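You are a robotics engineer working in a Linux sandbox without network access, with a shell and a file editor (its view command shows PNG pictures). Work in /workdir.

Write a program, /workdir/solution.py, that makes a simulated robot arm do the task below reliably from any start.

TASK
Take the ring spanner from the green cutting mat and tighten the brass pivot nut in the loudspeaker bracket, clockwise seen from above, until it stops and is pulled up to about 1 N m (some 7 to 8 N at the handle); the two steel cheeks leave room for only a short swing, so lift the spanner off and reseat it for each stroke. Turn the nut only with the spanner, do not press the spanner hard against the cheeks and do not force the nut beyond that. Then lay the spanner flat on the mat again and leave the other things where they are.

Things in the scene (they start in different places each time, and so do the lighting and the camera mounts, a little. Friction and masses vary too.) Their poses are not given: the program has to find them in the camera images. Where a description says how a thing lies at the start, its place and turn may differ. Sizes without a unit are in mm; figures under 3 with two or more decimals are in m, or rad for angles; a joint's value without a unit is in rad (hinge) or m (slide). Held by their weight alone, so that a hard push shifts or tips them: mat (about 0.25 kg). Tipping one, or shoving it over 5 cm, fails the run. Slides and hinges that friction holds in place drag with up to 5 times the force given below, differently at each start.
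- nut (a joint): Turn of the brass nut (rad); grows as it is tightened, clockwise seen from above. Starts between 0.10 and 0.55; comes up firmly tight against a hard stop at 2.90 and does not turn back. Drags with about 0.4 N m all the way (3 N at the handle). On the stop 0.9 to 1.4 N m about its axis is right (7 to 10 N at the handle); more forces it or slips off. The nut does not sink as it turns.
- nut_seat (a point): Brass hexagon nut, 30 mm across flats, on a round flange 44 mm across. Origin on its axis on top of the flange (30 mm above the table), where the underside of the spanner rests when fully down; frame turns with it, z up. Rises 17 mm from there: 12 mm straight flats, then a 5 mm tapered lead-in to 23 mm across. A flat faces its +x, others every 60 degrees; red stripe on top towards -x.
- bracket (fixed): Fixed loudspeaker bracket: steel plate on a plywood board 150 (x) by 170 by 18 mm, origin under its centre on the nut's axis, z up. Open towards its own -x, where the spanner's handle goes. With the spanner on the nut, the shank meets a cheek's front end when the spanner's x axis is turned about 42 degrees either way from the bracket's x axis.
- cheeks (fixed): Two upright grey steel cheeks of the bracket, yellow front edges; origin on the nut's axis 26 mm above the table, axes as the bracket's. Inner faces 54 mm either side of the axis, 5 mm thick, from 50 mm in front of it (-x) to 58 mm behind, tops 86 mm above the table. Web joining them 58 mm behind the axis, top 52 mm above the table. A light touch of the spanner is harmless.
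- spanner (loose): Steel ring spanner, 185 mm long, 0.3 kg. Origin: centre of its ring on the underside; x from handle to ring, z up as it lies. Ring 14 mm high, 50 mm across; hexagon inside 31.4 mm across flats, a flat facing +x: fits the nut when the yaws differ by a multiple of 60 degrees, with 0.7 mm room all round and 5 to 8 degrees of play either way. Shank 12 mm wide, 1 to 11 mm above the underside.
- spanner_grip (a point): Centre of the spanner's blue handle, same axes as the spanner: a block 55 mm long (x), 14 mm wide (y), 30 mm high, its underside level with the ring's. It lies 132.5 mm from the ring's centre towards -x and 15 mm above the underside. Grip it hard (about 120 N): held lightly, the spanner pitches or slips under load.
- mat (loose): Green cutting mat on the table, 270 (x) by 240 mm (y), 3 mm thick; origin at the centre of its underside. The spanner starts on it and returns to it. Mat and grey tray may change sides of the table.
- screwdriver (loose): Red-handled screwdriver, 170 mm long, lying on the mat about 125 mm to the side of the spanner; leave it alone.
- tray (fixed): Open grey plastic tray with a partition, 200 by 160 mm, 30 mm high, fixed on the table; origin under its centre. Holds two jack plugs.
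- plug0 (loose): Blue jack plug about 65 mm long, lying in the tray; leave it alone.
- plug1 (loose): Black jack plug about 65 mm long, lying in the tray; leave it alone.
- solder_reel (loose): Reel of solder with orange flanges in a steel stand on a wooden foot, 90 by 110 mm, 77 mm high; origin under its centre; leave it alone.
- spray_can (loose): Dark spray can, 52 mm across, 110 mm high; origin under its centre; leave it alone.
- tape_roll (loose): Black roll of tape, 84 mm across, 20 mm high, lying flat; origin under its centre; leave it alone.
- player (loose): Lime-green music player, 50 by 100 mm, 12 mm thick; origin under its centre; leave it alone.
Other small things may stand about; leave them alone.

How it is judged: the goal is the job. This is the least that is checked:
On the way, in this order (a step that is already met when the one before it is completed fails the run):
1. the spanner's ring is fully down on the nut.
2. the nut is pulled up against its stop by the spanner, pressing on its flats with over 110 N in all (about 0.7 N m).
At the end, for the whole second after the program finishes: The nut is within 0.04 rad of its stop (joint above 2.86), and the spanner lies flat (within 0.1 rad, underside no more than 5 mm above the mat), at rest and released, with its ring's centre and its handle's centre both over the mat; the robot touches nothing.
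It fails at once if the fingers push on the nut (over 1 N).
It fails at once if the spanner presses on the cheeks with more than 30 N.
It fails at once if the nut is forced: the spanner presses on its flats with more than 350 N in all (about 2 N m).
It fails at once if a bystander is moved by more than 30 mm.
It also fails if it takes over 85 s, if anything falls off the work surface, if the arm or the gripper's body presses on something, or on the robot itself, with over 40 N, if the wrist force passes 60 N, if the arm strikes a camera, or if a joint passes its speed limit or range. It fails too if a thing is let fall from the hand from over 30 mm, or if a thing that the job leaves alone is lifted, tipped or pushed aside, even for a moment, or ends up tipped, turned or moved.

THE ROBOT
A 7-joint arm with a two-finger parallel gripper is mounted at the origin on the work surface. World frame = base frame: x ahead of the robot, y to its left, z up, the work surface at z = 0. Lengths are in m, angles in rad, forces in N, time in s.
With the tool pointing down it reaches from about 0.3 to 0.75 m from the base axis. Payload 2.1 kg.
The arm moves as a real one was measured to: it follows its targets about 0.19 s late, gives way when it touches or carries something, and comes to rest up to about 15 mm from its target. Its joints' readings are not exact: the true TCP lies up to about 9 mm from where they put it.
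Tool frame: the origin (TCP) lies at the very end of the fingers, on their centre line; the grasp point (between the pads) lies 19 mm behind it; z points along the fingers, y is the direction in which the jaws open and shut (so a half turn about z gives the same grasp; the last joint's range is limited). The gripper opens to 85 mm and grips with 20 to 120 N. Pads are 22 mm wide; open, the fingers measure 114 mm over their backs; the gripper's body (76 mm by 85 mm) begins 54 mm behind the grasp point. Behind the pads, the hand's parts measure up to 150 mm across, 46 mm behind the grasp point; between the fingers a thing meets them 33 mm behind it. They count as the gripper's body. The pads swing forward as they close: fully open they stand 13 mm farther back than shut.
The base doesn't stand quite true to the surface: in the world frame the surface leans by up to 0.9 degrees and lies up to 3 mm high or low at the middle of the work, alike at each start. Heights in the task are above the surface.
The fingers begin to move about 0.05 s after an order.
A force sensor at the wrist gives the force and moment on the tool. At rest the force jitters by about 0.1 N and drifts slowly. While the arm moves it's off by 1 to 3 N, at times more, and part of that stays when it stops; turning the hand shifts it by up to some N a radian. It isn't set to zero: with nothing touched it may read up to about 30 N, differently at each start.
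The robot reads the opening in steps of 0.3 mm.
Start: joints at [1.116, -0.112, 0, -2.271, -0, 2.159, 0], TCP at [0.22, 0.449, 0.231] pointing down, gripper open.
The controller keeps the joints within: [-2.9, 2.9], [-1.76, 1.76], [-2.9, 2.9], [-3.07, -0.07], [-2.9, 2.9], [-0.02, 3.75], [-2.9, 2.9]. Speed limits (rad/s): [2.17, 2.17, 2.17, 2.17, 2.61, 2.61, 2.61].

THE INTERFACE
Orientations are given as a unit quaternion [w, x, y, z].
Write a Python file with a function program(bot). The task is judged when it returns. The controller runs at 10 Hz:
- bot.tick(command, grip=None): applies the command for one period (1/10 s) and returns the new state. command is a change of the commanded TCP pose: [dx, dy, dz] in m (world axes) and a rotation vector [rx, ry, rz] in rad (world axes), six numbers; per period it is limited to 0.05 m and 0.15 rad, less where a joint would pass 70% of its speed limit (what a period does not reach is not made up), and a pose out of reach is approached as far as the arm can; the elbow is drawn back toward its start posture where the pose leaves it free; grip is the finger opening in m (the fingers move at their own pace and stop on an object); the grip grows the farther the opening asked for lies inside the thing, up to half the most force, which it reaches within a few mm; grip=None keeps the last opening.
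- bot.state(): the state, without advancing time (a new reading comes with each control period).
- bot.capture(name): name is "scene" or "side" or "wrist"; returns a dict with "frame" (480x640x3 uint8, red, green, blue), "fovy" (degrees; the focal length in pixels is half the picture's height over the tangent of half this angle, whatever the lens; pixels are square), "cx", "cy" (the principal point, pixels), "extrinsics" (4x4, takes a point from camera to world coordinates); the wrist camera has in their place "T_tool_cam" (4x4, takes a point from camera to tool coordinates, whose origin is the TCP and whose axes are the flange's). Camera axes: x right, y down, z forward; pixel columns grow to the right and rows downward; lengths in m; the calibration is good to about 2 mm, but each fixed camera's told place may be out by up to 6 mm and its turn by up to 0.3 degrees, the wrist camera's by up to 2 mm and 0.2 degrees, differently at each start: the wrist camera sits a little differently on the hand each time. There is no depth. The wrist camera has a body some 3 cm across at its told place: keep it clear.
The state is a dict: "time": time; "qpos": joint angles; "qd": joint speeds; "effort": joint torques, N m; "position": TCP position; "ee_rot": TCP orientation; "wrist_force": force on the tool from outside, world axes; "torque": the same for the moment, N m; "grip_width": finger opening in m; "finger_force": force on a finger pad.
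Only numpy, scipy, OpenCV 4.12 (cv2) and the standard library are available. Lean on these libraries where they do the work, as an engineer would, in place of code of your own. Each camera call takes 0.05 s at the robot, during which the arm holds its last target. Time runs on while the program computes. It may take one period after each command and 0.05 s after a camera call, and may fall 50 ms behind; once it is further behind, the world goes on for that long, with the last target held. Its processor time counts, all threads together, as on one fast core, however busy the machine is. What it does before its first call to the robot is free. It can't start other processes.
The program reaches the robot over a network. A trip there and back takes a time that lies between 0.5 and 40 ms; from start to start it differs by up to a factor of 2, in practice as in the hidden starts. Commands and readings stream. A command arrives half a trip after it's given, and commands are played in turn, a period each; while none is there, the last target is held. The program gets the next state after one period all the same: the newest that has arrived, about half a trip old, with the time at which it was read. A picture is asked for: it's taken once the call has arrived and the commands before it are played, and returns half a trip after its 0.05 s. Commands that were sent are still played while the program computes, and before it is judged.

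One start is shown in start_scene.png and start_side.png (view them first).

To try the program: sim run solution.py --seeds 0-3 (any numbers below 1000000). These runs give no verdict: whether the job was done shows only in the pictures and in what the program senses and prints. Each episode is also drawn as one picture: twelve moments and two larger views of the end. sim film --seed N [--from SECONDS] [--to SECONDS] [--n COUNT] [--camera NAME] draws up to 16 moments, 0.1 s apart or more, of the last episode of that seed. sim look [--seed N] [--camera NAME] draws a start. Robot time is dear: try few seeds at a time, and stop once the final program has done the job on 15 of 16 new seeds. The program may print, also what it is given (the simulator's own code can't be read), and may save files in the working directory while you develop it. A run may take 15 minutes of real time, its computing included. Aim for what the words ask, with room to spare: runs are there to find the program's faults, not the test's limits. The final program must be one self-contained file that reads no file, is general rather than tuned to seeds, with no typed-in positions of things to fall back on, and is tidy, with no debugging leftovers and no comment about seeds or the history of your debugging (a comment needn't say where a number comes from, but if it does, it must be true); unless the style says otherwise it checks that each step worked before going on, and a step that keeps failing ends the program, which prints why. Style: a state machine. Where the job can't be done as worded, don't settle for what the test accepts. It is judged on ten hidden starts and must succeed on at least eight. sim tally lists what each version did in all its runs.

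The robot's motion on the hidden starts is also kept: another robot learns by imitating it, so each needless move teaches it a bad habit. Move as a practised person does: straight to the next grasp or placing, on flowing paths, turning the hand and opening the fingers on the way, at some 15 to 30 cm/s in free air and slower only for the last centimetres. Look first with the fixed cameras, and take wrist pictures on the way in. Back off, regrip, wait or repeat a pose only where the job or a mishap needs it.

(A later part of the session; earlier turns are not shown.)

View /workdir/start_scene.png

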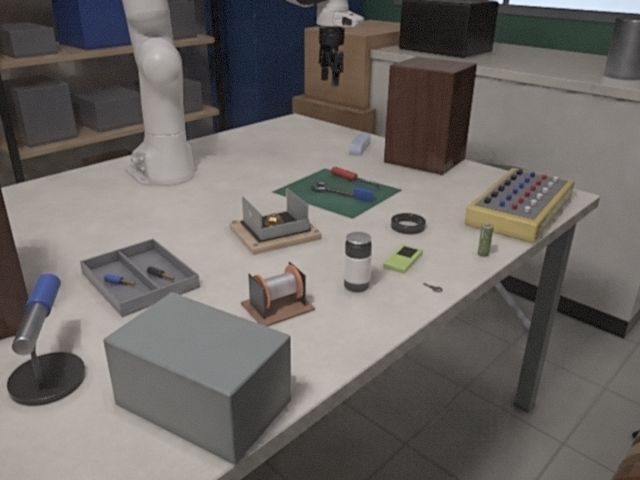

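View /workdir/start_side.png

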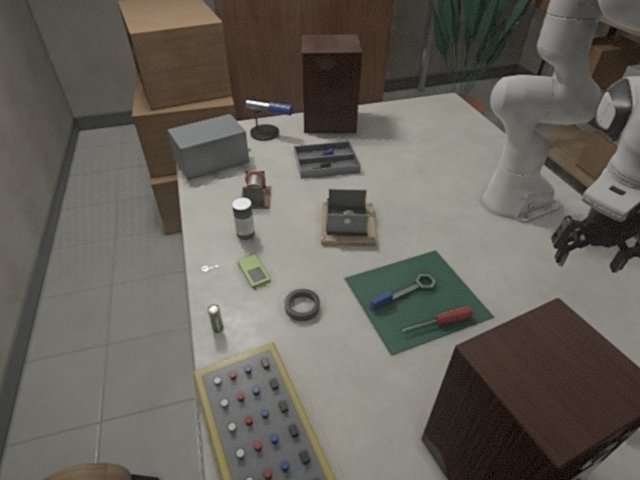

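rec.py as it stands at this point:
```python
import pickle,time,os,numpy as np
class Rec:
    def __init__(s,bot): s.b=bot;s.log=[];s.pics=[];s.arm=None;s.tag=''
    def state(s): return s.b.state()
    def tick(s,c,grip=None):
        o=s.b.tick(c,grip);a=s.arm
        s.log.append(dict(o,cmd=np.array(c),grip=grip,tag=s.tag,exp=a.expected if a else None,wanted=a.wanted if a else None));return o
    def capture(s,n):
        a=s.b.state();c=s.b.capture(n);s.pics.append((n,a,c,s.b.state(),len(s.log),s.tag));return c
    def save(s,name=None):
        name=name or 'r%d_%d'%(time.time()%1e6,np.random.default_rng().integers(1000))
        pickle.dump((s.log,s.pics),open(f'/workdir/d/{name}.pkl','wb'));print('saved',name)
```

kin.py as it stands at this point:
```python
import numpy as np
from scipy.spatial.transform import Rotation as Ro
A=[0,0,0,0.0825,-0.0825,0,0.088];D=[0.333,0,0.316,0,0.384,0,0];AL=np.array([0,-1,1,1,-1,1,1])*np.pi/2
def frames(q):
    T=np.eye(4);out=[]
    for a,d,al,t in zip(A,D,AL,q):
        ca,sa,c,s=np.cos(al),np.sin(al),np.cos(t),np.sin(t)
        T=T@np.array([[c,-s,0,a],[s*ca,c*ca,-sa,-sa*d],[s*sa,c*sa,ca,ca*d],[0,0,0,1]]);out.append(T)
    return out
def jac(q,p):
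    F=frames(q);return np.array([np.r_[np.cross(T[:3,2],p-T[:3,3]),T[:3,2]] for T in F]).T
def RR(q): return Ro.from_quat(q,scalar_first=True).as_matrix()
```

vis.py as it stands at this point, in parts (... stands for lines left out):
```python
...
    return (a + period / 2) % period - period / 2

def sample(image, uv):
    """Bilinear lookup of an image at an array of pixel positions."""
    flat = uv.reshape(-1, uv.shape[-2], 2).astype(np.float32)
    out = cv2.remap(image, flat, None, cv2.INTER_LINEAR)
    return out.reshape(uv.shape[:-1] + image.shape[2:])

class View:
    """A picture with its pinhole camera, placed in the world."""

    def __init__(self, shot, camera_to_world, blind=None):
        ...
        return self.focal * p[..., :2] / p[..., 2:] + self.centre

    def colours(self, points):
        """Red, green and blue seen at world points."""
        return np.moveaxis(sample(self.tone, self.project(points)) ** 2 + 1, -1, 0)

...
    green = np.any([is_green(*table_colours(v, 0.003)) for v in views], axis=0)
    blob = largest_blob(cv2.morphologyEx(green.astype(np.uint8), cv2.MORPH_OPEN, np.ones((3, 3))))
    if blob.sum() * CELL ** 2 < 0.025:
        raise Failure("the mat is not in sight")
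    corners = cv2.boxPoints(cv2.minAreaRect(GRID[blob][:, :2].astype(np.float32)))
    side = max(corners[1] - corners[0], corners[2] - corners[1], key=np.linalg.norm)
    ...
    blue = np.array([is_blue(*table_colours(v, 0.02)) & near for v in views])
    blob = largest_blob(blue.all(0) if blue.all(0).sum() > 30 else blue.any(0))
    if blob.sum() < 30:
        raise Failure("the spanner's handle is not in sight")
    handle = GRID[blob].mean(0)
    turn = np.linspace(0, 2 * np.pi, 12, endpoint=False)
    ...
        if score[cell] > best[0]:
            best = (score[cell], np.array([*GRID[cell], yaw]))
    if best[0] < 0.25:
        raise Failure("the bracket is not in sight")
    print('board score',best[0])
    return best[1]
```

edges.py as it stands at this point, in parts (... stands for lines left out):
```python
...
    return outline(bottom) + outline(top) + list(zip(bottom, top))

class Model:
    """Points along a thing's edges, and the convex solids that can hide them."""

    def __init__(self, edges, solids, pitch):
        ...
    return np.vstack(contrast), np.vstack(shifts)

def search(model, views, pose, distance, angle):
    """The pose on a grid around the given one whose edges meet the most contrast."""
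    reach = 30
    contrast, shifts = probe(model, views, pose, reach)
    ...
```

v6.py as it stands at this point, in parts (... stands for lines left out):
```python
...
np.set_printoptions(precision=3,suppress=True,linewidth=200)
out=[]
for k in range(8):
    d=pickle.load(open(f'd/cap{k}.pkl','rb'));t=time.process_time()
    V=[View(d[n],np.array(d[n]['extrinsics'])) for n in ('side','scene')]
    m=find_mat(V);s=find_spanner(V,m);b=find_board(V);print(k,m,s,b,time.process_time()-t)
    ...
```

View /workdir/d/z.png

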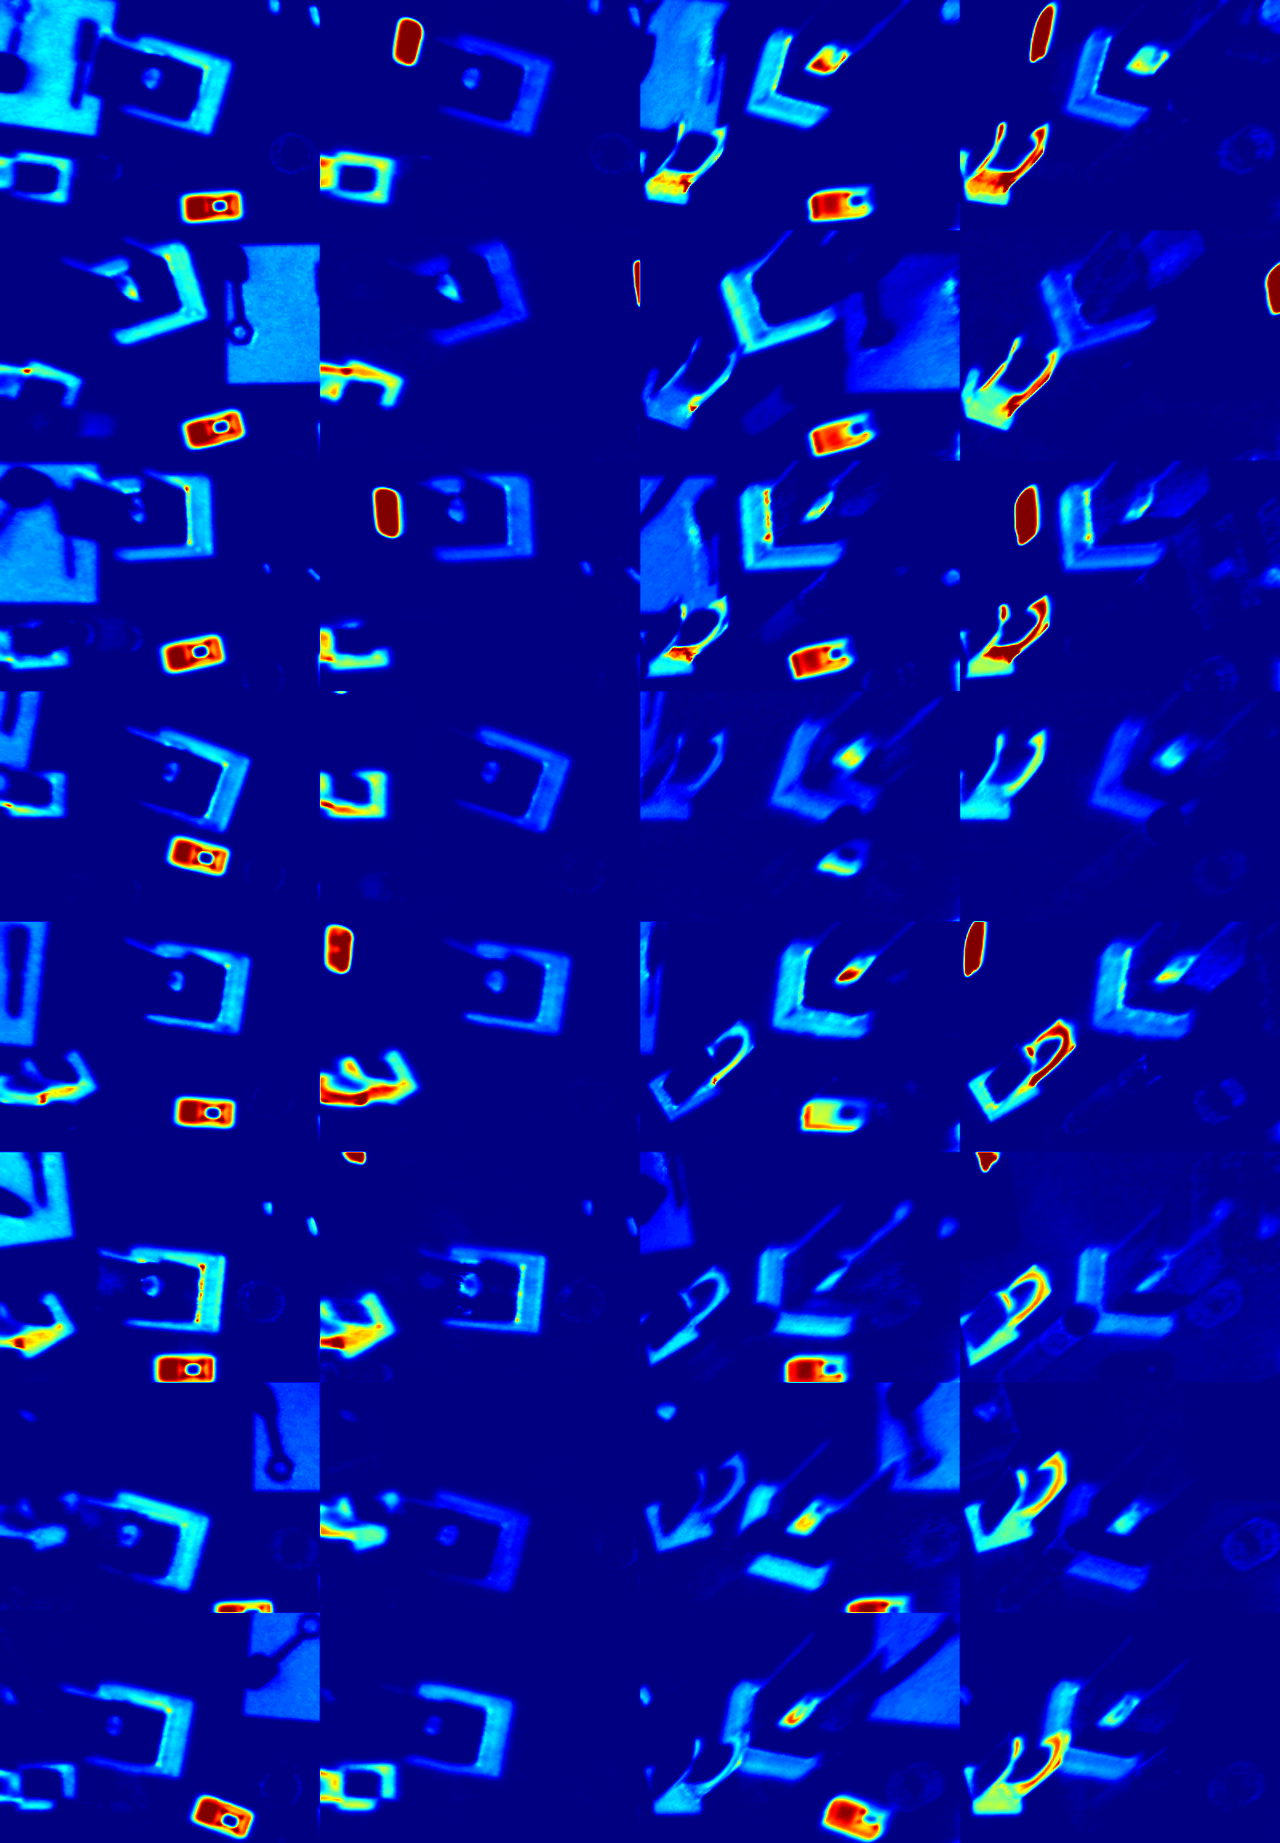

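```bash
cd /workdir; cat > solution.py <<'E'
"""Tighten the bracket's pivot nut with the ring spanner, then lay the spanner back on its mat.

The fixed cameras give rough places. Wrist pictures taken on the way refine them by fitting
edge models. The ring is seated and the nut pulled up by feel, with the wrist force sensor.
Units are m, rad, N and s, except that shapes are written in mm.
"""
from collections import Counter

import cv2
import numpy as np
from scipy.interpolate import CubicHermiteSpline
from scipy.ndimage import maximum_filter1d
from scipy.spatial import ConvexHull
from scipy.spatial.transform import Rotation


class Failure(Exception):
    """The job cannot go on; the message says why."""


def rot_z(angle):
    c, s = np.cos(angle), np.sin(angle)
    return np.array([[c, -s, 0], [s, c, 0], [0, 0, 1]])


def heading(angle):
    return np.array([np.cos(angle), np.sin(angle), 0.0])


def wrap(angle, period=2 * np.pi):
    return (angle + period / 2) % period - period / 2


# ---------------------------------------------------------------- pictures and edge models
# A thing's pose is [x, y, z, yaw, lean about x, lean about y].

def upright(position, yaw):
    return np.array([*position, yaw, 0.0, 0.0])


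def attitude(pose):
    return Rotation.from_rotvec([pose[4], pose[5], 0]).as_matrix() @ rot_z(pose[3])


def sample(image, pixels):
    """Bilinear lookup of an image at an array of pixel positions."""
    table = pixels.reshape(-1, pixels.shape[-2], 2).astype(np.float32)
    return cv2.remap(image, table, None, cv2.INTER_LINEAR).reshape(pixels.shape[:-1] + image.shape[2:])


def mirrored(left_half):
    return np.array(left_half + [(640 - u, v) for u, v in reversed(left_half)], np.int32)


# The parts of the wrist picture that the hand covers.
OPEN_HAND = mirrored([(0, 480), (0, 450), (125, 355), (200, 355), (205, 310), (232, 290), (275, 290), (275, 435)])
HOLDING_HAND = mirrored([(0, 480), (0, 466), (190, 352), (243, 355), (248, 305), (280, 290), (284, 205)])


class View:
    """A picture with its pinhole camera, placed in the world."""

    def __init__(self, shot, camera_to_world, covered=None):
        self.image = cv2.GaussianBlur(shot["frame"].astype(np.float32), (0, 0), 0.8)
        self.focal = len(self.image) / 2 / np.tan(np.radians(shot["fovy"]) / 2)
        self.centre = np.array([shot["cx"], shot["cy"]])
        self.rot, self.eye = camera_to_world[:3, :3], camera_to_world[:3, 3]
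        self.clear = np.zeros(self.image.shape[:2], np.uint8)
        self.clear[4:-4, 4:-4] = 1
        if covered is not None:
            cv2.fillPoly(self.clear, [covered], 0)

    def project(self, points):
        local = (points - self.eye) @ self.rot
        return self.focal * local[..., :2] / local[..., 2:] + self.centre

    def colours(self, points):
        """Red, green and blue seen at world points."""
        return np.moveaxis(sample(self.image, self.project(points)) + 1, -1, 0)

    def tones(self, pixels):
        """Colours with the shadows lifted and the hues stressed, for finding edges."""
        tone = np.sqrt(sample(self.image, pixels))
        return 2 * tone - tone.mean(-1, keepdims=True)


def rectangle(x0, x1, y0, y1, z):
    return np.array([[x0, y0, z], [x1, y0, z], [x1, y1, z], [x0, y1, z]]) / 1000


def box(x0, x1, y0, y1, z0, z1):
    return rectangle(x0, x1, y0, y1, z0), rectangle(x0, x1, y0, y1, z1)


def polygon(across, z, sides=6, x=0, y=0):
    """Regular polygon with a flat facing +x, from its width across flats."""
    angles = (np.arange(sides) + 0.5) * 2 * np.pi / sides
    radius = across / 2 / np.cos(np.pi / sides)
    return np.c_[x + radius * np.cos(angles), y + radius * np.sin(angles), np.full(sides, z)] / 1000


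def outline(corners):
    return list(zip(corners, np.roll(corners, -1, axis=0)))


def wireframe(bottom, top):
    return outline(bottom) + outline(top) + list(zip(bottom, top))


class Model:
    """Points along a thing's edges, and the convex solids that can hide them."""

    def __init__(self, edges, solids, spacing):
        points, tangents = [], []
        for a, b in edges:
            length = np.linalg.norm(b - a)
            count = max(1, round(length / spacing))
            points += [a + (b - a) * (i + 0.8) / (count + 0.6) for i in range(count)]
            tangents += [(b - a) / length] * count
        self.points, self.tangents = np.array(points), np.array(tangents)
        self.solids = [np.unique(ConvexHull(np.vstack(s)).equations.round(7), axis=0) for s in solids]

    def visible(self, view, pose):
        """World positions and picture normals of the edge points that the view can see."""
        rot = attitude(pose)
        rays = (view.eye - pose[:3]) @ rot - self.points
        seen = np.ones(len(rays), bool)
        for planes in self.solids:
            rate = rays @ planes[:, :3].T + 1e-12
            cut = -(self.points @ planes[:, :3].T + planes[:, 3] + 0.0002) / rate
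            seen &= np.where(rate < 0, cut, 0).max(1).clip(0) >= np.where(rate > 0, cut, 1).min(1)
        points = self.points @ rot.T + pose[:3]
        pixels = view.project(points)
        along = view.project(points + 0.001 * self.tangents @ rot.T) - pixels
        length = np.linalg.norm(along, axis=1)
        seen &= (sample(view.clear, pixels) > 0) & (length > 0.3 * np.median(length))
        return points[seen], along[seen, ::-1] * [1, -1] / length[seen, None]

    def probe(self, views, pose, reach):
        """Contrast across each edge point in half-pixel steps, and its shift per change of pose."""
        offsets = np.arange(-reach - 1, reach + 1.1, 0.5)
        contrast, shifts = [np.zeros((1, len(offsets) - 4))], [np.zeros((1, 6))]
        for view in views:
            points, normals = self.visible(view, pose)
            if len(points) < 10:
                continue
            pixels = view.project(points)
            tones = view.tones(pixels[:, None] + offsets[:, None] * normals[:, None])
            contrast.append(np.linalg.norm(tones[:, 4:] - tones[:, :-4], axis=2))
            motions = [*np.eye(3)] + [np.cross(axis, points - pose[:3]) for axis in np.eye(3)[[2, 0, 1]]]
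            moved = np.array([view.project(points + 1e-4 * motion) - pixels for motion in motions])
            shifts.append(np.sum(moved * normals, axis=2).T / 1e-4)
        return np.vstack(contrast), np.vstack(shifts)

    def search(self, views, pose, distance, angle):
        """The pose on a grid around the given one whose edges meet the most contrast."""
        reach = 36
        contrast, shifts = (a[::2] for a in self.probe(views, pose, reach))
        contrast = maximum_filter1d(contrast / (contrast + 2), 7 if distance > 0.01 else 3, axis=1)
        slides = np.linspace(-distance, distance, 13)
        steps = np.stack(np.meshgrid(slides, slides, 0, np.linspace(-angle, angle, 9), 0, 0), -1).reshape(-1, 6)
        index = np.rint(2 * (steps @ shifts.T + reach)).astype(int).clip(0, 4 * reach)
        return pose + steps[np.argmax(contrast[np.arange(len(contrast)), index].sum(1))]

    def refine(self, views, pose, spread, reaches=(5, 3, 2, 2)):
        """Robust least-squares fit to the edges; also the share of points that lie on one.

        spread says how far each part of the given pose may be out.
        """
        start, firmness = pose, np.diag(1 / np.square(spread))
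        for reach in reaches:
            contrast, shifts = self.probe(views, pose, reach)
            offsets = np.linspace(-reach, reach, contrast.shape[1])
            peak = np.argmax(contrast * np.exp(-0.5 * (offsets / reach) ** 2), axis=1).clip(1, len(offsets) - 2)
            before, top, after = (contrast[np.arange(len(peak)), peak + i] for i in (-1, 0, 1))
            found = offsets[peak] + np.clip(0.25 * (after - before) / (2 * top - before - after).clip(1e-3), -0.5, 0.5)
            step = np.zeros(6)
            for scale in (reach, reach / 2, 0.7, 0.5):
                weight = 0.1 * np.clip(top - 0.3, 0, 1) / (1 + ((found - shifts @ step) / scale) ** 2)
                step = np.linalg.solve((shifts.T * weight) @ shifts + firmness,
                                       shifts.T @ (weight * found) + firmness @ (start - pose))
            pose = pose + step
        return pose, np.sum((np.abs(found - shifts @ step) < 1) & (top > 0.6)) / max(len(top), 60)

    def locate(self, views, pose, distance, angle, height_error):
        """Search coarsely, then finely, then fit."""
        if distance > 0.01:
            pose = self.search(views, pose, distance, angle)
        pose = self.search(views, pose, 0.006, 0.05)
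        return self.refine(views, pose, [0.05, 0.05, height_error, 0.5, 0.008, 0.008])


MAT_HALF = np.array([0.135, 0.12])
MAT_TOP = 0.003
SEAT_HEIGHT = 0.030
NUT_HEIGHT = 0.017
SPANNER_LENGTH = 0.1325     # from the handle's centre to the ring's

# The spanner, from the centre of its ring's underside.
HANDLE = box(-160, -105, -7, 7, 0, 30)
SHANK = box(-105, -22, -6, 6, 1, 11)
RING = polygon(43.4, 0), polygon(43.4, 14)
SPANNER = Model(wireframe(*HANDLE) + outline(SHANK[1])[::2] + outline(RING[1]) + outline(polygon(31.4, 14)),
                [HANDLE, SHANK, RING], 0.003)

# The bracket and the nut, from the nut's seat.
BOARD = box(-75, 75, -85, 85, -30, -12)
PLATE = box(-50, 63, -65, 65, -12, -4)
CHEEKS = [box(-50, 58, 54, 59, -4, 56), box(-50, 58, -59, -54, -4, 56)]
WEB = box(58, 63, -59, 59, -4, 22)
FLANGE = polygon(44, 0, 36)
HEXAGONS = polygon(30, 0), polygon(30, 12), polygon(23, 17)
BRACKET = Model(wireframe(*BOARD) + outline(PLATE[0]) + wireframe(*CHEEKS[0]) + wireframe(*CHEEKS[1])
                + outline(WEB[1]) + outline(FLANGE), [BOARD, PLATE, *CHEEKS, WEB, HEXAGONS], 0.006)
NUT = Model(wireframe(*HEXAGONS[:2]) + outline(HEXAGONS[2]) + list(zip(*HEXAGONS[1:])) + outline(FLANGE),
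            [HEXAGONS], 0.0015)


# ---------------------------------------------------------------- finding things
CELL = 0.003
WORK_AREA = np.stack(np.meshgrid(np.arange(0.15, 0.85, CELL), np.arange(-0.6, 0.6, CELL), 0, indexing="ij"), -1)[:, :, 0]


def hue_map(view, height):
    """log(red / green) and log(green / blue) over the work area, with the table as white."""
    red, green, blue = np.log(view.colours(WORK_AREA + [0, 0, height]))
    return [hue - np.median(hue[::4, ::4]) for hue in (red - green, green - blue)]


def is_green(red_green, green_blue):
    return (red_green < -0.14) & (green_blue > 0.02) & (green_blue < 0.1 - red_green)


def is_blue(red_green, green_blue):
    return (green_blue < -0.18) & (red_green + green_blue < -0.3)


def is_plywood(red_green, green_blue):
    return (green_blue > 0.055) & (green_blue < 0.3) & (red_green > 0.025) & (red_green < 1.35 * green_blue)


def largest_blob(mask):
    """The work area's points in the mask's largest connected part."""
    count, labels, stats, _ = cv2.connectedComponentsWithStats(mask.astype(np.uint8))
    return WORK_AREA[labels == (1 + np.argmax(stats[1:, cv2.CC_STAT_AREA]) if count > 1 else -1)]


def on_mat(mat, points, margin=0.0):
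    return np.all(np.abs((points - mat[:3]) @ rot_z(mat[3]))[..., :2] < MAT_HALF + margin, axis=-1)


def find_mat(views):
    green = np.any([is_green(*hue_map(view, MAT_TOP)) for view in views], axis=0)
    blob = largest_blob(cv2.morphologyEx(green.astype(np.uint8), cv2.MORPH_OPEN, np.ones((3, 3))))
    if len(blob) * CELL ** 2 < 0.025:
        raise Failure("the mat is not in sight")
    corners = cv2.boxPoints(cv2.minAreaRect(blob[:, :2].astype(np.float32)))
    side = max(corners[1] - corners[0], corners[2] - corners[1], key=np.linalg.norm)
    return upright([*corners.mean(0), MAT_TOP], np.arctan2(side[1], side[0]))


def find_spanner(views, mat):
    """The blue handle on the mat, and the direction from it in which steel hides the green."""
    blue = np.array([is_blue(*hue_map(view, 0.02)) for view in views]) & on_mat(mat, WORK_AREA, 0.03)
    blob = largest_blob(blue.all(0) if blue.all(0).sum() > 30 else blue.any(0))
    if len(blob) < 30:
        raise Failure("the spanner's handle is not in sight")
    handle = blob.mean(0) + [0, 0, MAT_TOP]
    shank = np.linspace([0.04, 0, 0.01], [0.1, 0, 0.01], 12)
    steel = np.vstack([shank, polygon(38, 10, 12) + [SPANNER_LENGTH, 0, 0]])
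    beside = np.vstack([shank + [0, 0.03, 0], shank - [0, 0.03, 0]])
    yaws = np.radians(np.arange(0, 360, 2))
    turns = np.array([rot_z(yaw).T for yaw in yaws])
    score = np.zeros(len(yaws))
    for view in views:
        for shape, weight in ((steel, -1), (beside, 0.5)):
            points = handle + shape @ turns
            red, green, _ = view.colours(points)
            greenness = np.clip(np.log(green / red), 0, 0.6)
            inside = on_mat(mat, points, -0.008)
            score += weight * np.where(inside, greenness, np.median(greenness[inside])).mean(1)
    rings = handle + SPANNER_LENGTH * turns[:, 0]
    best = np.argmax(np.where(on_mat(mat, rings, 0.01), score, -np.inf))
    return upright(rings[best], yaws[best])


def find_bracket(views):
    """Places with a rim of plywood, judged by how well the bracket's edges fit there.

    The bracket must open towards the robot's side for the handle to be within reach.
    """
    wood = sum(is_plywood(*hue_map(view, 0.018)).astype(np.float32) for view in views)
    span = np.arange(-45, 46) * CELL
    patch = np.stack(np.meshgrid(span, span, indexing="ij"), -1)
    yaws = np.radians(np.arange(-45, 46, 5))
    scores = []
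    for yaw in yaws:
        inset = np.min([0.075, 0.085] - np.abs(patch @ rot_z(yaw)[:2, :2]), axis=-1)
        rim = (inset > 0) & (inset < 0.018)
        kernel = (rim - 0.5 * ((inset < -0.018) & (inset > -0.035)) - 0.3 * (inset > 0.025)) / rim.sum()
        scores.append(cv2.filter2D(wood, -1, kernel.astype(np.float32), borderType=cv2.BORDER_CONSTANT))
    scores, fits = np.array(scores), []
    for _ in range(3):
        turn, *cell = np.unravel_index(np.argmax(scores), scores.shape)
        centre = WORK_AREA[tuple(cell)]
        pose, fit = BRACKET.locate(views, upright(centre + [0, 0, SEAT_HEIGHT], yaws[turn]), 0.018, 0.12, 0.002)
        fits.append((fit * scores[turn, *cell], pose))
        scores[:, np.linalg.norm(WORK_AREA - centre, axis=-1) < 0.05] = 0
    merit, pose = max(fits, key=lambda fit: fit[0])
    print('bracket', [round(f[0], 2) for f in fits], pose)  #DEV
    if merit < 0.1:
        raise Failure("the bracket is not in sight")
    return pose


def find_nut(view, bracket):
    """The nut's pose, with its yaw up to a sixth of a turn, and how well it fits."""
    spread = [0.003, 0.003, 0.0002, 0.1, 0.001, 0.001]
    fits = [NUT.refine([view], bracket + [0, 0, 0, yaw, 0, 0], spread, (3, 2))[0]
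            for yaw in np.radians(np.arange(0, 60, 10))]
    merits = [np.mean(np.tanh(NUT.probe([view], pose, 0.5)[0].max(1) / 2)) for pose in fits]
    print('nutfits', np.round(merits, 2), np.degrees([wrap(f[3] - bracket[3], np.pi / 3) for f in fits]).round(1))  #DEV
    return NUT.refine([view], fits[np.argmax(merits)], spread, (2, 2))


# ---------------------------------------------------------------- the arm
PERIOD = 0.1
POINTING_DOWN = np.diag([1.0, -1.0, -1.0])
PICTURE_AGE = 0.07          # how much older a picture is than the first reading after it
TOOL_LENGTH = 0.1734        # from the flange to the TCP
# Modified Denavit-Hartenberg table: a, d, alpha.
LINKS = [(0, 0.333, 0), (0, 0, -np.pi / 2), (0, 0.316, np.pi / 2), (0.0825, 0, np.pi / 2),
         (-0.0825, 0.384, -np.pi / 2), (0, 0, np.pi / 2), (0.088, 0, np.pi / 2)]
# The arm behaves as springs at the joints and the flange, with dry friction and a little sag.
JOINT_SPRINGS = np.diag([40.0, 30, 50, 25, 35, 25, 10])
FLANGE_SPRINGS = np.diag([320.0, 320, 320, 15, 15, 15])
JOINT_FRICTION = np.array([0.61, 1.03, 0.72, 0.71, 0.88, 0.63, 0.41])
JOINT_SAG = np.array([0, -1.03, 0, 0.49, 0, 0, 0])
# Which errors (x, y, z, then turns about them) the servo corrects; in the rest the arm gives way.
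FREE = np.ones(6)
LEVEL = np.array([0, 0, 0, 1, 1, 0])
STILL = np.zeros(4)


def jacobian(joints, point):
    rot, origin, axes, origins = np.eye(3), np.zeros(3), [], []
    for (a, d, alpha), angle in zip(LINKS, joints):
        c, s = np.cos(alpha), np.sin(alpha)
        rot = rot @ [[1, 0, 0], [0, c, -s], [0, s, c]]
        origin = origin + rot @ [a, 0, d]
        rot = rot @ rot_z(angle)
        axes.append(rot[:, 2])
        origins.append(origin)
    return np.hstack([np.cross(axes, point - np.array(origins)), axes]).T


def difference(pose, other):
    """The shift and rotation vector from one (position, rotation) to another."""
    return np.r_[pose[0] - other[0], Rotation.from_matrix(pose[1] @ other[1].T).as_rotvec()]


def displaced(pose, change):
    return pose[0] + change[:3], Rotation.from_rotvec(change[3:]).as_matrix() @ pose[1]


class Arm:
    """Leads a point fixed in the downward-pointing hand along targets [x, y, z, yaw]."""

    def __init__(self, bot):
        self.bot = bot
        self.read(bot.state())
        self.point = np.zeros(3)
        self.target = np.r_[self.tcp, np.arctan2(self.rot[1, 0], self.rot[0, 0])]
        self.velocity = STILL
        self.commanded = self.wanted = self.expected = (self.tcp, self.rot)
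        self.sliding = np.zeros(7)
        self.trim = np.zeros(6)
        self.payload = 0.0

    def read(self, state):
        self.state = state
        self.tcp = np.array(state["position"])
        self.rot = Rotation.from_quat(state["ee_rot"], scalar_first=True).as_matrix()
        self.wrench = np.r_[state["wrist_force"], state["torque"]]

    def lead(self, point):
        """Make the targets refer to another point, given in the tool frame."""
        self.target = self.target + np.r_[self.wanted[1] @ (point - self.point), 0]
        self.point = point

    def place(self):
        """Measured [x, y, z, yaw] of the point that is led."""
        yaw = self.target[3] + wrap(np.arctan2(self.rot[1, 0], self.rot[0, 0]) - self.target[3])
        return np.r_[self.tcp + self.rot @ self.point, yaw]

    def step(self, target, grip=None, servo=FREE):
        """One period towards the target, making up for the joints' friction and sag."""
        rot = rot_z(target[3]) @ POINTING_DOWN
        wanted = (target[:3] - rot @ self.point, rot)
        error = servo * difference(self.expected, (self.tcp, self.rot))
        at_tcp = jacobian(self.state["qpos"], self.tcp)
        at_flange = jacobian(self.state["qpos"], self.tcp - TOOL_LENGTH * self.rot[:, 2])
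        joint_motion = np.linalg.pinv(at_tcp) @ (difference(wanted, self.wanted) + 0.35 * error)
        self.sliding = np.clip(self.sliding + joint_motion / 0.004, -1, 1)
        lag = difference(self.wanted, self.expected)
        self.trim += 0.06 * error / (1 + np.sum((lag / np.repeat([0.008, 0.053], 3)) ** 2))
        torque = 0.82 * JOINT_FRICTION * self.sliding + JOINT_SAG + self.payload * at_tcp[2]
        give = at_tcp @ np.linalg.solve(JOINT_SPRINGS + at_flange.T @ FLANGE_SPRINGS @ at_flange, torque)
        command = difference(displaced(wanted, give + self.trim + 0.5 * error), self.commanded)
        command /= max(1, np.linalg.norm(command[:3]) / 0.048, np.linalg.norm(command[3:]) / 0.145)
        self.read(self.bot.tick(command, grip))
        self.commanded = displaced(self.commanded, command)
        self.wanted, self.expected = wanted, displaced(self.expected, 0.48 * lag)
        self.velocity, self.target = (target - self.target) / PERIOD, np.array(target)

    def glide(self, goal, speed, end_velocity=STILL, grip=None, turn_rate=0.85, servo=FREE):
        """A smooth curve that carries on from the present velocity; speed and turn_rate are means."""
        span = goal - self.target
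        swing = wrap(np.arctan2(goal[1], goal[0]) - np.arctan2(self.target[1], self.target[0]))
        duration = max(np.linalg.norm(span[:3]) / speed, abs(span[3]) / turn_rate, abs(span[3] - swing) / 1.0, 0.3)
        times = PERIOD * np.arange(1, np.ceil(duration / PERIOD) + 1)
        for target in CubicHermiteSpline([0, times[-1]], [self.target, goal], [self.velocity, end_velocity])(times):
            self.step(target, grip, servo)

    def hold(self, periods, grip=None, servo=FREE):
        for _ in range(periods):
            self.step(self.target, grip, servo)

    def look(self, covered=None):
        """A wrist picture, placed where the hand was when it was taken."""
        before, start = (self.tcp, self.rot), self.state["time"]
        shot = self.bot.capture("wrist")
        self.read(self.bot.state())
        share = 1 - PICTURE_AGE / max(self.state["time"] - start, 0.05)
        tool = np.eye(4)
        tool[:3, 3], tool[:3, :3] = displaced(before, share * difference((self.tcp, self.rot), before))
        self.expected = displaced(self.expected, 0.3 * difference(self.wanted, self.expected))
        return View(shot, tool @ shot["T_tool_cam"], covered)


class Feel:
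    """The wrist sensor, less its reading in free air, which turns in part with the hand."""

    def __init__(self, arm):
        self.arm = arm
        self.turning = np.zeros(2)
        self.zero, self.zero_yaw = arm.wrench, arm.place()[3]

    def tare(self, readings):
        self.zero, self.zero_yaw = np.mean(readings, axis=0), self.arm.place()[3]

    def wrench(self):
        return self.arm.wrench - self.zero

    def torque(self):
        """The clockwise torque that the hand exerts about the ring's axis."""
        wrench = self.wrench()
        lever = -self.arm.rot @ (self.arm.point + [0, 0, TOOL_LENGTH])
        return wrench[5] + np.cross(lever, wrench[:3])[2]


# ---------------------------------------------------------------- the job
GRIP_DISTANCE = 0.125       # from the ring's centre to the pads' centre
GRIP_HEIGHT = 0.006         # of the fingertips above the spanner's underside
OPENING = 0.045
SPANNER_WEIGHT = 3.0
CLEAR_HEIGHT = 0.105        # above the cheeks and the solder reel
HOVER = NUT_HEIGHT + 0.009  # of the ring above its seat between strokes
SIXTH = np.pi / 3
PLAY = np.radians(6)        # by which the spanner runs ahead of the nut it turns
SEAT_LIMIT = np.radians(36)     # the spanner's yaw from the bracket's; it meets the cheeks at 42 degrees
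STROKE_END = np.radians(-33)
STROKE_LIMIT = np.radians(-38)
LEAST_TURN, MOST_TURN = 2.35, 2.80      # from the nut's start to its stop
TIGHT = 1.15
PRESS = 3.5                 # downward force for seating the ring
TRIES = 3


class Job:
    """A state machine: each state is a method that returns the next one."""

    def __init__(self, bot):
        self.bot = bot
        self.arm = Arm(bot)
        self.feel = Feel(self.arm)
        self.setbacks = Counter()
        self.turned = 0.0

    def run(self):
        state = self.survey
        while state:
            self.bot.tag = state.__name__; self.bot.arm = self.arm  #DEV
            state = state()

    def setback(self, reason):
        self.setbacks[reason] += 1
        print('setback', reason)  #DEV
        if self.setbacks[reason] >= TRIES:
            raise Failure(reason)

    def survey(self):
        views = [View(shot, np.array(shot["extrinsics"])) for shot in map(self.bot.capture, ("side", "scene"))]
        self.mat = find_mat(views)
        self.spanner = find_spanner(views, self.mat)
        self.bracket = find_bracket(views)
        print('survey', self.mat, self.spanner)  #DEV
        return self.reach

    def over_handle(self, height, twist_limit=np.pi):
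        """The TCP's target above the handle, with the hand's x axis towards the ring."""
        position = self.spanner[:3] - GRIP_DISTANCE * heading(self.spanner[3]) + [0, 0, height]
        bearing = np.arctan2(position[1], position[0])
        twist = wrap(self.spanner[3] - bearing - self.twist / 2) + self.twist / 2
        return np.r_[position, bearing + np.clip(twist, -twist_limit, twist_limit)]

    def see_spanner(self, distance, angle):
        pose, fit = SPANNER.locate([self.arm.look(OPEN_HAND)], self.spanner, distance, angle, 0.004)
        print('spanner', pose, round(fit, 2))  #DEV
        if fit > 0.45:
            self.spanner = pose
        return fit > 0.45

    def reach(self):
        arm = self.arm
        self.twist = 0
        goal = self.over_handle(0.13)
        self.twist = goal[3] - np.arctan2(goal[1], goal[0])
        arm.glide(self.over_handle(0.13, 2.75), 0.22, [0, 0, -0.08, 0], OPENING)
        if not self.see_spanner(0.02, 0.16):
            self.setback("the wrist camera does not find the spanner")
            return self.survey
        arm.glide(self.over_handle(0.055, 4), 0.09, [0, 0, -0.06, 0], turn_rate=0.25)
        self.see_spanner(0.006, 0.05)
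        arm.glide(self.over_handle(GRIP_HEIGHT, 4), 0.055)
        return self.grasp

    def grasp(self):
        arm = self.arm
        arm.hold(2, 0.03)
        arm.hold(3, 0.0, LEVEL)
        if not (0.011 < arm.state["grip_width"] < 0.016 and arm.state["finger_force"] > 40):
            arm.hold(3, OPENING)
            arm.glide(arm.target + [0, 0, 0.06, 0], 0.12)
            self.setback("the fingers do not hold the handle")
            return self.reach
        yaw = arm.place()[3]
        along = (self.spanner[:3] - arm.tcp) @ heading(self.spanner[3])
        guess = upright([*(arm.tcp + along * heading(yaw))[:2], self.spanner[2]], yaw)
        held, fit = SPANNER.refine([arm.look()], guess, [0.003, 0.003, 0.0005, 0.001, 0.001, 0.001], (9, 5, 3, 2))
        print('held', (guess[:3] - arm.tcp) @ arm.rot * 1e3, (held[:3] - arm.tcp) @ arm.rot * 1e3, round(fit, 2))  #DEV
        arm.lead(((held if fit > 0.3 else guess)[:3] - arm.tcp) @ arm.rot)
        arm.payload = SPANNER_WEIGHT
        self.mat_height = arm.place()[2]
        arm.glide(np.r_[arm.target[:2], CLEAR_HEIGHT - 0.01, arm.target[3]], 0.13, [0, 0, 0.15, 0])
        return self.carry

    def carry(self):
        """Pass beside the bracket, where the fingers do not hide the nut, and read its turn."""
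        arm = self.arm
        frame = rot_z(self.bracket[3])
        side = np.sign((arm.tcp - self.bracket[:3]) @ frame[:, 1])
        viewpoint = self.bracket[:3] + frame @ [GRIP_DISTANCE - 0.06, side * 0.085, 0.125]
        arm.glide(np.r_[viewpoint, self.bracket[3]], 0.2, np.r_[frame @ [-0.02, -side * 0.07, -0.01], 0])
        view = arm.look(HOLDING_HAND)
        bracket, fit = BRACKET.locate([view], self.bracket, 0.015, 0.06, 0.004)
        nut, nut_fit = find_nut(view, bracket)
        print('bracket', bracket, round(fit, 2), 'nut', nut, round(nut_fit, 2))  #DEV
        if fit < 0.3 or nut_fit < 0.3:
            self.setback("the wrist camera does not find the nut")
            return self.carry
        self.bracket, self.seat = bracket, nut[:3]
        self.flats = self.first_seat(nut[3])
        arm.glide(np.r_[self.seat[:2], CLEAR_HEIGHT, self.flats], 0.13, [0, 0, -0.09, 0], turn_rate=0.65)
        arm.glide(np.r_[self.seat + [0, 0, HOVER], self.flats], 0.06, [0, 0, -0.025, 0])
        return self.lower

    def first_seat(self, nut_yaw):
        """The yaw at which the spanner fits the nut with the longest stroke before it."""
        limit = self.bracket[3] + SEAT_LIMIT
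        return limit - (limit - nut_yaw) % SIXTH

    def lower(self):
        """Lower the ring, letting the nut's lead-in push it to the middle."""
        arm, feel = self.arm, self.feel
        readings, touched, resting = [arm.wrench], False, 0
        for _ in range(40):
            height = arm.place()[2] - self.seat[2]
            if height > NUT_HEIGHT + 0.003 and not touched:
                readings.append(arm.wrench)
            feel.tare(readings[-3:])
            force = feel.wrench()[:3]
            touched |= height < NUT_HEIGHT or force[2] > 2
            resting = resting + 1 if force[2] > 0.7 * PRESS else 0
            if resting >= 2 and height < 0.006:
                print('seated', (arm.place()[:3] - self.seat) * 1e3)  #DEV
                self.seat = arm.place()[:3]
                return self.stroke
            sideways = force[:2] * max(0, 1 - 1.0 / (np.linalg.norm(force[:2]) + 1e-9))
            descent = 0.025 * np.clip(1 - force[2] / (1.3 * PRESS), -0.5, 1)
            arm.step(arm.target + PERIOD * np.r_[0.002 * sideways * touched, -descent, 0], servo=LEVEL if touched else FREE)
        raise Failure("the ring does not go down on the nut")

    def stroke(self):
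        """Turn clockwise to the end of the swing, creeping where the nut may meet its stop."""
        arm, feel = self.arm, self.feel
        end = self.bracket[3] + STROKE_END
        creep_from = self.flats - PLAY - (LEAST_TURN - 0.08 - self.turned)
        rate, torques, tight = 0.0, [], False
        while not tight:
            torques.append(feel.torque())
            yaw = arm.target[3]
            if yaw <= end - 0.03 + 0.002:
                break
            allowed = min(0.6, np.sqrt(2 * 1.0 * (yaw - end + 0.03)), np.sqrt(0.1 ** 2 + 2 * 1.0 * max(yaw - creep_from, 0)))
            rate = min(rate + 0.15, allowed * np.clip((TIGHT + 0.05 - torques[-1]) / 0.35, -1, 1))
            sink = 0.002 * (2.0 - feel.wrench()[2])
            arm.step(arm.target - PERIOD * np.r_[0, 0, sink, rate], servo=LEVEL)
            tight = len(torques) > 4 and min(torques[-4:]) > TIGHT - 0.12
        arm.hold(0 if tight else 2, servo=LEVEL)
        reached = min(arm.place()[3] + PLAY, self.flats)
        self.turned += self.flats - reached
        self.flats = reached
        print('stroke', tight, 'turned', round(self.turned, 3), 'yaw', np.degrees(arm.place()[3] - self.bracket[3]).round(1), np.round(torques, 2).tolist())  #DEV
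        arm.glide(np.r_[self.seat, self.flats - 0.3 * PLAY], 0.05, [0, 0, 0.01, 0], servo=LEVEL)
        if tight:
            return self.put_back
        if self.turned > MOST_TURN + 0.3:
            raise Failure("the nut does not come up against its stop")
        return self.reseat

    def reseat(self):
        arm = self.arm
        arm.glide(np.r_[self.seat + [0, 0, HOVER - 0.002], self.flats], 0.045, [0, 0, 0.03, 0.1])
        self.flats += SIXTH
        arm.glide(np.r_[self.seat + [0, 0, HOVER], self.flats], 0.05, [0, 0, -0.02, 0], turn_rate=0.75)
        return self.lower

    def put_back(self):
        """Carry the spanner to its own side of the mat and lay it lengthwise there."""
        arm, feel = self.arm, self.feel
        arm.glide(np.r_[self.seat + [0, 0, HOVER], self.flats], 0.05, [0, 0, 0.08, 0])
        arm.glide(np.r_[self.seat[:2], CLEAR_HEIGHT, self.flats], 0.13, [0, 0, 0.15, 0])
        yaw = arm.target[3] + wrap(self.mat[3] - arm.target[3], np.pi)
        middle = self.spanner[:3] - SPANNER_LENGTH / 2 * heading(self.spanner[3])
        across = np.clip((middle - self.mat[:3]) @ rot_z(yaw)[:, 1], -0.07, 0.07)
        spot = (self.mat[:3] + rot_z(yaw) @ [SPANNER_LENGTH / 2, across, 0])[:2]
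        arm.glide(np.r_[spot, CLEAR_HEIGHT - 0.01, yaw], 0.2, [0, 0, -0.14, 0])
        arm.glide(np.r_[spot, self.mat_height + 0.012, yaw], 0.1, [0, 0, -0.025, 0])
        readings = [arm.wrench]
        for _ in range(15):
            if arm.place()[2] > self.mat_height + 0.008:
                readings.append(arm.wrench)
            feel.tare(readings[-3:])
            if feel.wrench()[2] > SPANNER_WEIGHT and arm.place()[2] < self.mat_height + 0.008:
                print('down', (arm.place()[2] - self.mat_height) * 1e3)  #DEV
                return self.release
            arm.step(arm.target - [0, 0, 0.025 * PERIOD, 0])
        raise Failure("the spanner does not reach the mat")

    def release(self):
        arm = self.arm
        arm.payload = 0.0
        arm.step(np.r_[arm.target[:2], arm.place()[2], arm.target[3]], 0.02, LEVEL)
        arm.hold(3, OPENING, LEVEL)
        arm.glide(arm.target + [0, 0, 0.09, 0], 0.13)
        arm.hold(2)
        arm.look()  #DEV


def program(bot):
    try:
        Job(bot).run()
    except Failure as failure:
        print("Stopped:", failure)
E
cat > dev.py <<'E'
import sys;sys.path.insert(0,'/workdir')
import numpy as np, solution
from rec import Rec
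np.set_printoptions(precision=4,suppress=True,linewidth=200)
def program(bot):
    bot=Rec(bot)
    try: solution.program(bot)
    finally: bot.save()
E
cat > v6.py <<'E'
from solution import *
import pickle,time,sys,glob
np.set_printoptions(precision=3,suppress=True,linewidth=200)
def draw(view,model,pose,k=3,half=130,also=None):
    im=cv2.resize(view.image[:,:,::-1],None,fx=k,fy=k,interpolation=cv2.INTER_CUBIC).clip(0,255)
    im=(255*(im/255.)**.7).astype('u1')
    for m,q,col in [(model,pose,(0,0,255))]+([(*also,(255,0,0))] if also else []):
        p,n=m.visible(view,q);uv=(view.project(p)+.5)*k-.5
        for u in uv: cv2.circle(im,(int(u[0]*4),int(u[1]*4)),4,col,-1,cv2.LINE_AA,2)
        if m is model: c=(uv.max(0)+uv.min(0))/2
    return cv2.getRectSubPix(im,(2*half*k,2*half*k),(int(c[0]),int(c[1])))
if __name__=='__main__':
  for k in range(8):
    d=pickle.load(open(f'd/cap{k}.pkl','rb'));t=time.process_time()
    V=[View(d[n],np.array(d[n]['extrinsics'])) for n in ('side','scene')]
    m=find_mat(V);s=find_spanner(V,m);b=find_bracket(V);print(k,m[:4],s[:4],SPANNER.locate(V,s,.012,.14,.002),time.process_time()-t)
  from kin import RR
  log,pics=pickle.load(open('d/ex2.pkl','rb'));out=[];o2=[]
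  for i in (8,9,10):
    _,a,c,b,n,_=pics[i];T=np.eye(4);T[:3,:3]=RR(a['ee_rot']);T[:3,3]=a['position'];t=time.process_time()
    v=View(c,T@c['T_tool_cam'],HOLDING_HAND);p=np.array([0.717,-0.024,0.03,-0.31,0,0])
    p,q=BRACKET.locate([v],p,.015,.06,.004);t1=time.process_time()-t;n,nq=find_nut(v,p);print(p*1e3,q,n*1e3,nq,t1,time.process_time()-t);out.append(draw(v,BRACKET,p,2,160));o2.append(draw(v,NUT,n,8,40))
  cv2.imwrite('d/z.png',np.vstack([np.hstack(out),np.hstack(o2)]))
E
OMP_NUM_THREADS=1 python3 v6.py
```

View /workdir/d/z.png

```text
bracket [np.float64(0.53), np.float64(0.15), np.float64(0.14)] [ 0.573  0.014  0.03  -0.312 -0.001 -0.002]
0 [ 0.52  -0.239  0.003 -0.136] [ 0.42  -0.28   0.003  2.932] (array([ 0.414, -0.283,  0.003,  2.975,  0.   , -0.   ]), np.float64(0.5446808510638298)) 0.5138650929999999
bracket [np.float64(0.77), np.float64(0.09), np.float64(0.11)] [ 0.533 -0.029  0.03   0.319  0.001 -0.002]
1 [ 0.57   0.226  0.003 -0.   ] [0.626 0.141 0.003 0.   ] (array([ 0.61 ,  0.147,  0.002,  0.105, -0.   , -0.002]), np.float64(0.6241900647948164)) 0.484421639
bracket [np.float64(0.73), np.float64(0.08), np.float64(0.17)] [ 0.523 -0.006  0.03   0.043  0.001 -0.002]
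2 [ 0.551 -0.257  0.003  0.   ] [ 0.569 -0.339  0.003  5.55 ] (array([ 0.574, -0.334,  0.003,  5.598, -0.001, -0.   ]), np.float64(0.6609808102345416)) 0.47132555399999987
bracket [np.float64(0.56), np.float64(0.14), np.float64(0.06)] [ 0.581  0.055  0.033 -0.332  0.    -0.003]
3 [ 0.402 -0.363  0.003 -0.2  ] [ 0.467 -0.374  0.003  0.   ] (array([ 0.467, -0.369,  0.003,  0.044,  0.   ,  0.001]), np.float64(0.6414686825053996)) 0.4165912519999999
bracket [np.float64(0.78), np.float64(0.09), np.float64(0.15)] [ 0.539  0.06   0.031 -0.156 -0.    -0.003]
4 [ 0.507 -0.364  0.003 -0.111] [ 0.419 -0.355  0.003  2.653] (array([ 0.418, -0.356,  0.002,  2.665,  0.   ,  0.   ]), np.float64(0.6105032822757112)) 0.4596681239999998
bracket [np.float64(0.73), np.float64(0.11), np.float64(0.14)] [ 0.676  0.019  0.032 -0.1    0.001 -0.004]
5 [ 0.46  -0.315  0.003  0.128] [ 0.433 -0.404  0.003  4.084] (array([ 0.439, -0.409,  0.001,  4.135, -0.   ,  0.   ]), np.float64(0.564935064935065)) 0.38592932699999993
bracket [np.float64(0.43), np.float64(0.14), np.float64(0.12)] [ 0.71  -0.022  0.033 -0.257 -0.    -0.003]
6 [0.48  0.287 0.003 0.   ] [0.575 0.224 0.003 0.244] (array([ 0.579,  0.224,  0.004,  0.235, -0.   , -0.001]), np.float64(0.5883620689655172)) 0.4223183739999996
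bracket [np.float64(0.65), np.float64(0.23), np.float64(0.14)] [ 0.637 -0.045  0.034 -0.188  0.001 -0.002]
7 [ 0.482  0.273  0.003 -0.088] [0.443 0.281 0.003 2.304] (array([ 0.444,  0.284,  0.005,  2.289, -0.001, -0.   ]), np.float64(0.753880266075388)) 0.4841869049999996
nutfits [0.64 0.66 0.62 0.6  0.59 0.59] [  2.8   7.7  16.5  30.  -19.9  -9. ]
[ 724.422  -33.583   32.14  -289.147    1.321   -0.593] 0.6512605042016807 [ 726.169  -34.619   32.164 -189.282    1.308   -0.599] 0.5474452554744526 0.03092685300000042 0.055034848000000025
nutfits [0.7  0.71 0.67 0.62 0.62 0.65] [  4.3   8.2  18.6 -29.6 -18.4  -7.4]
[ 720.694  -33.34    34.976 -294.017   -2.292   -0.039] 0.6475770925110133 [ 721.957  -32.876   34.997 -172.46    -2.315   -0.039] 0.7007874015748031 0.0312496530000006 0.05536568200000058
nutfits [0.71 0.71 0.68 0.64 0.65 0.69] [  4.5   7.2  16.7 -29.7 -16.8  -5.5]
[ 719.558  -33.39    34.669 -294.27    -0.986   -0.587] 0.5458715596330275 [ 720.279  -32.938   34.693 -180.576   -1.004   -0.601] 0.7147540983606557 0.031791643000000036 0.06398078500000004
```

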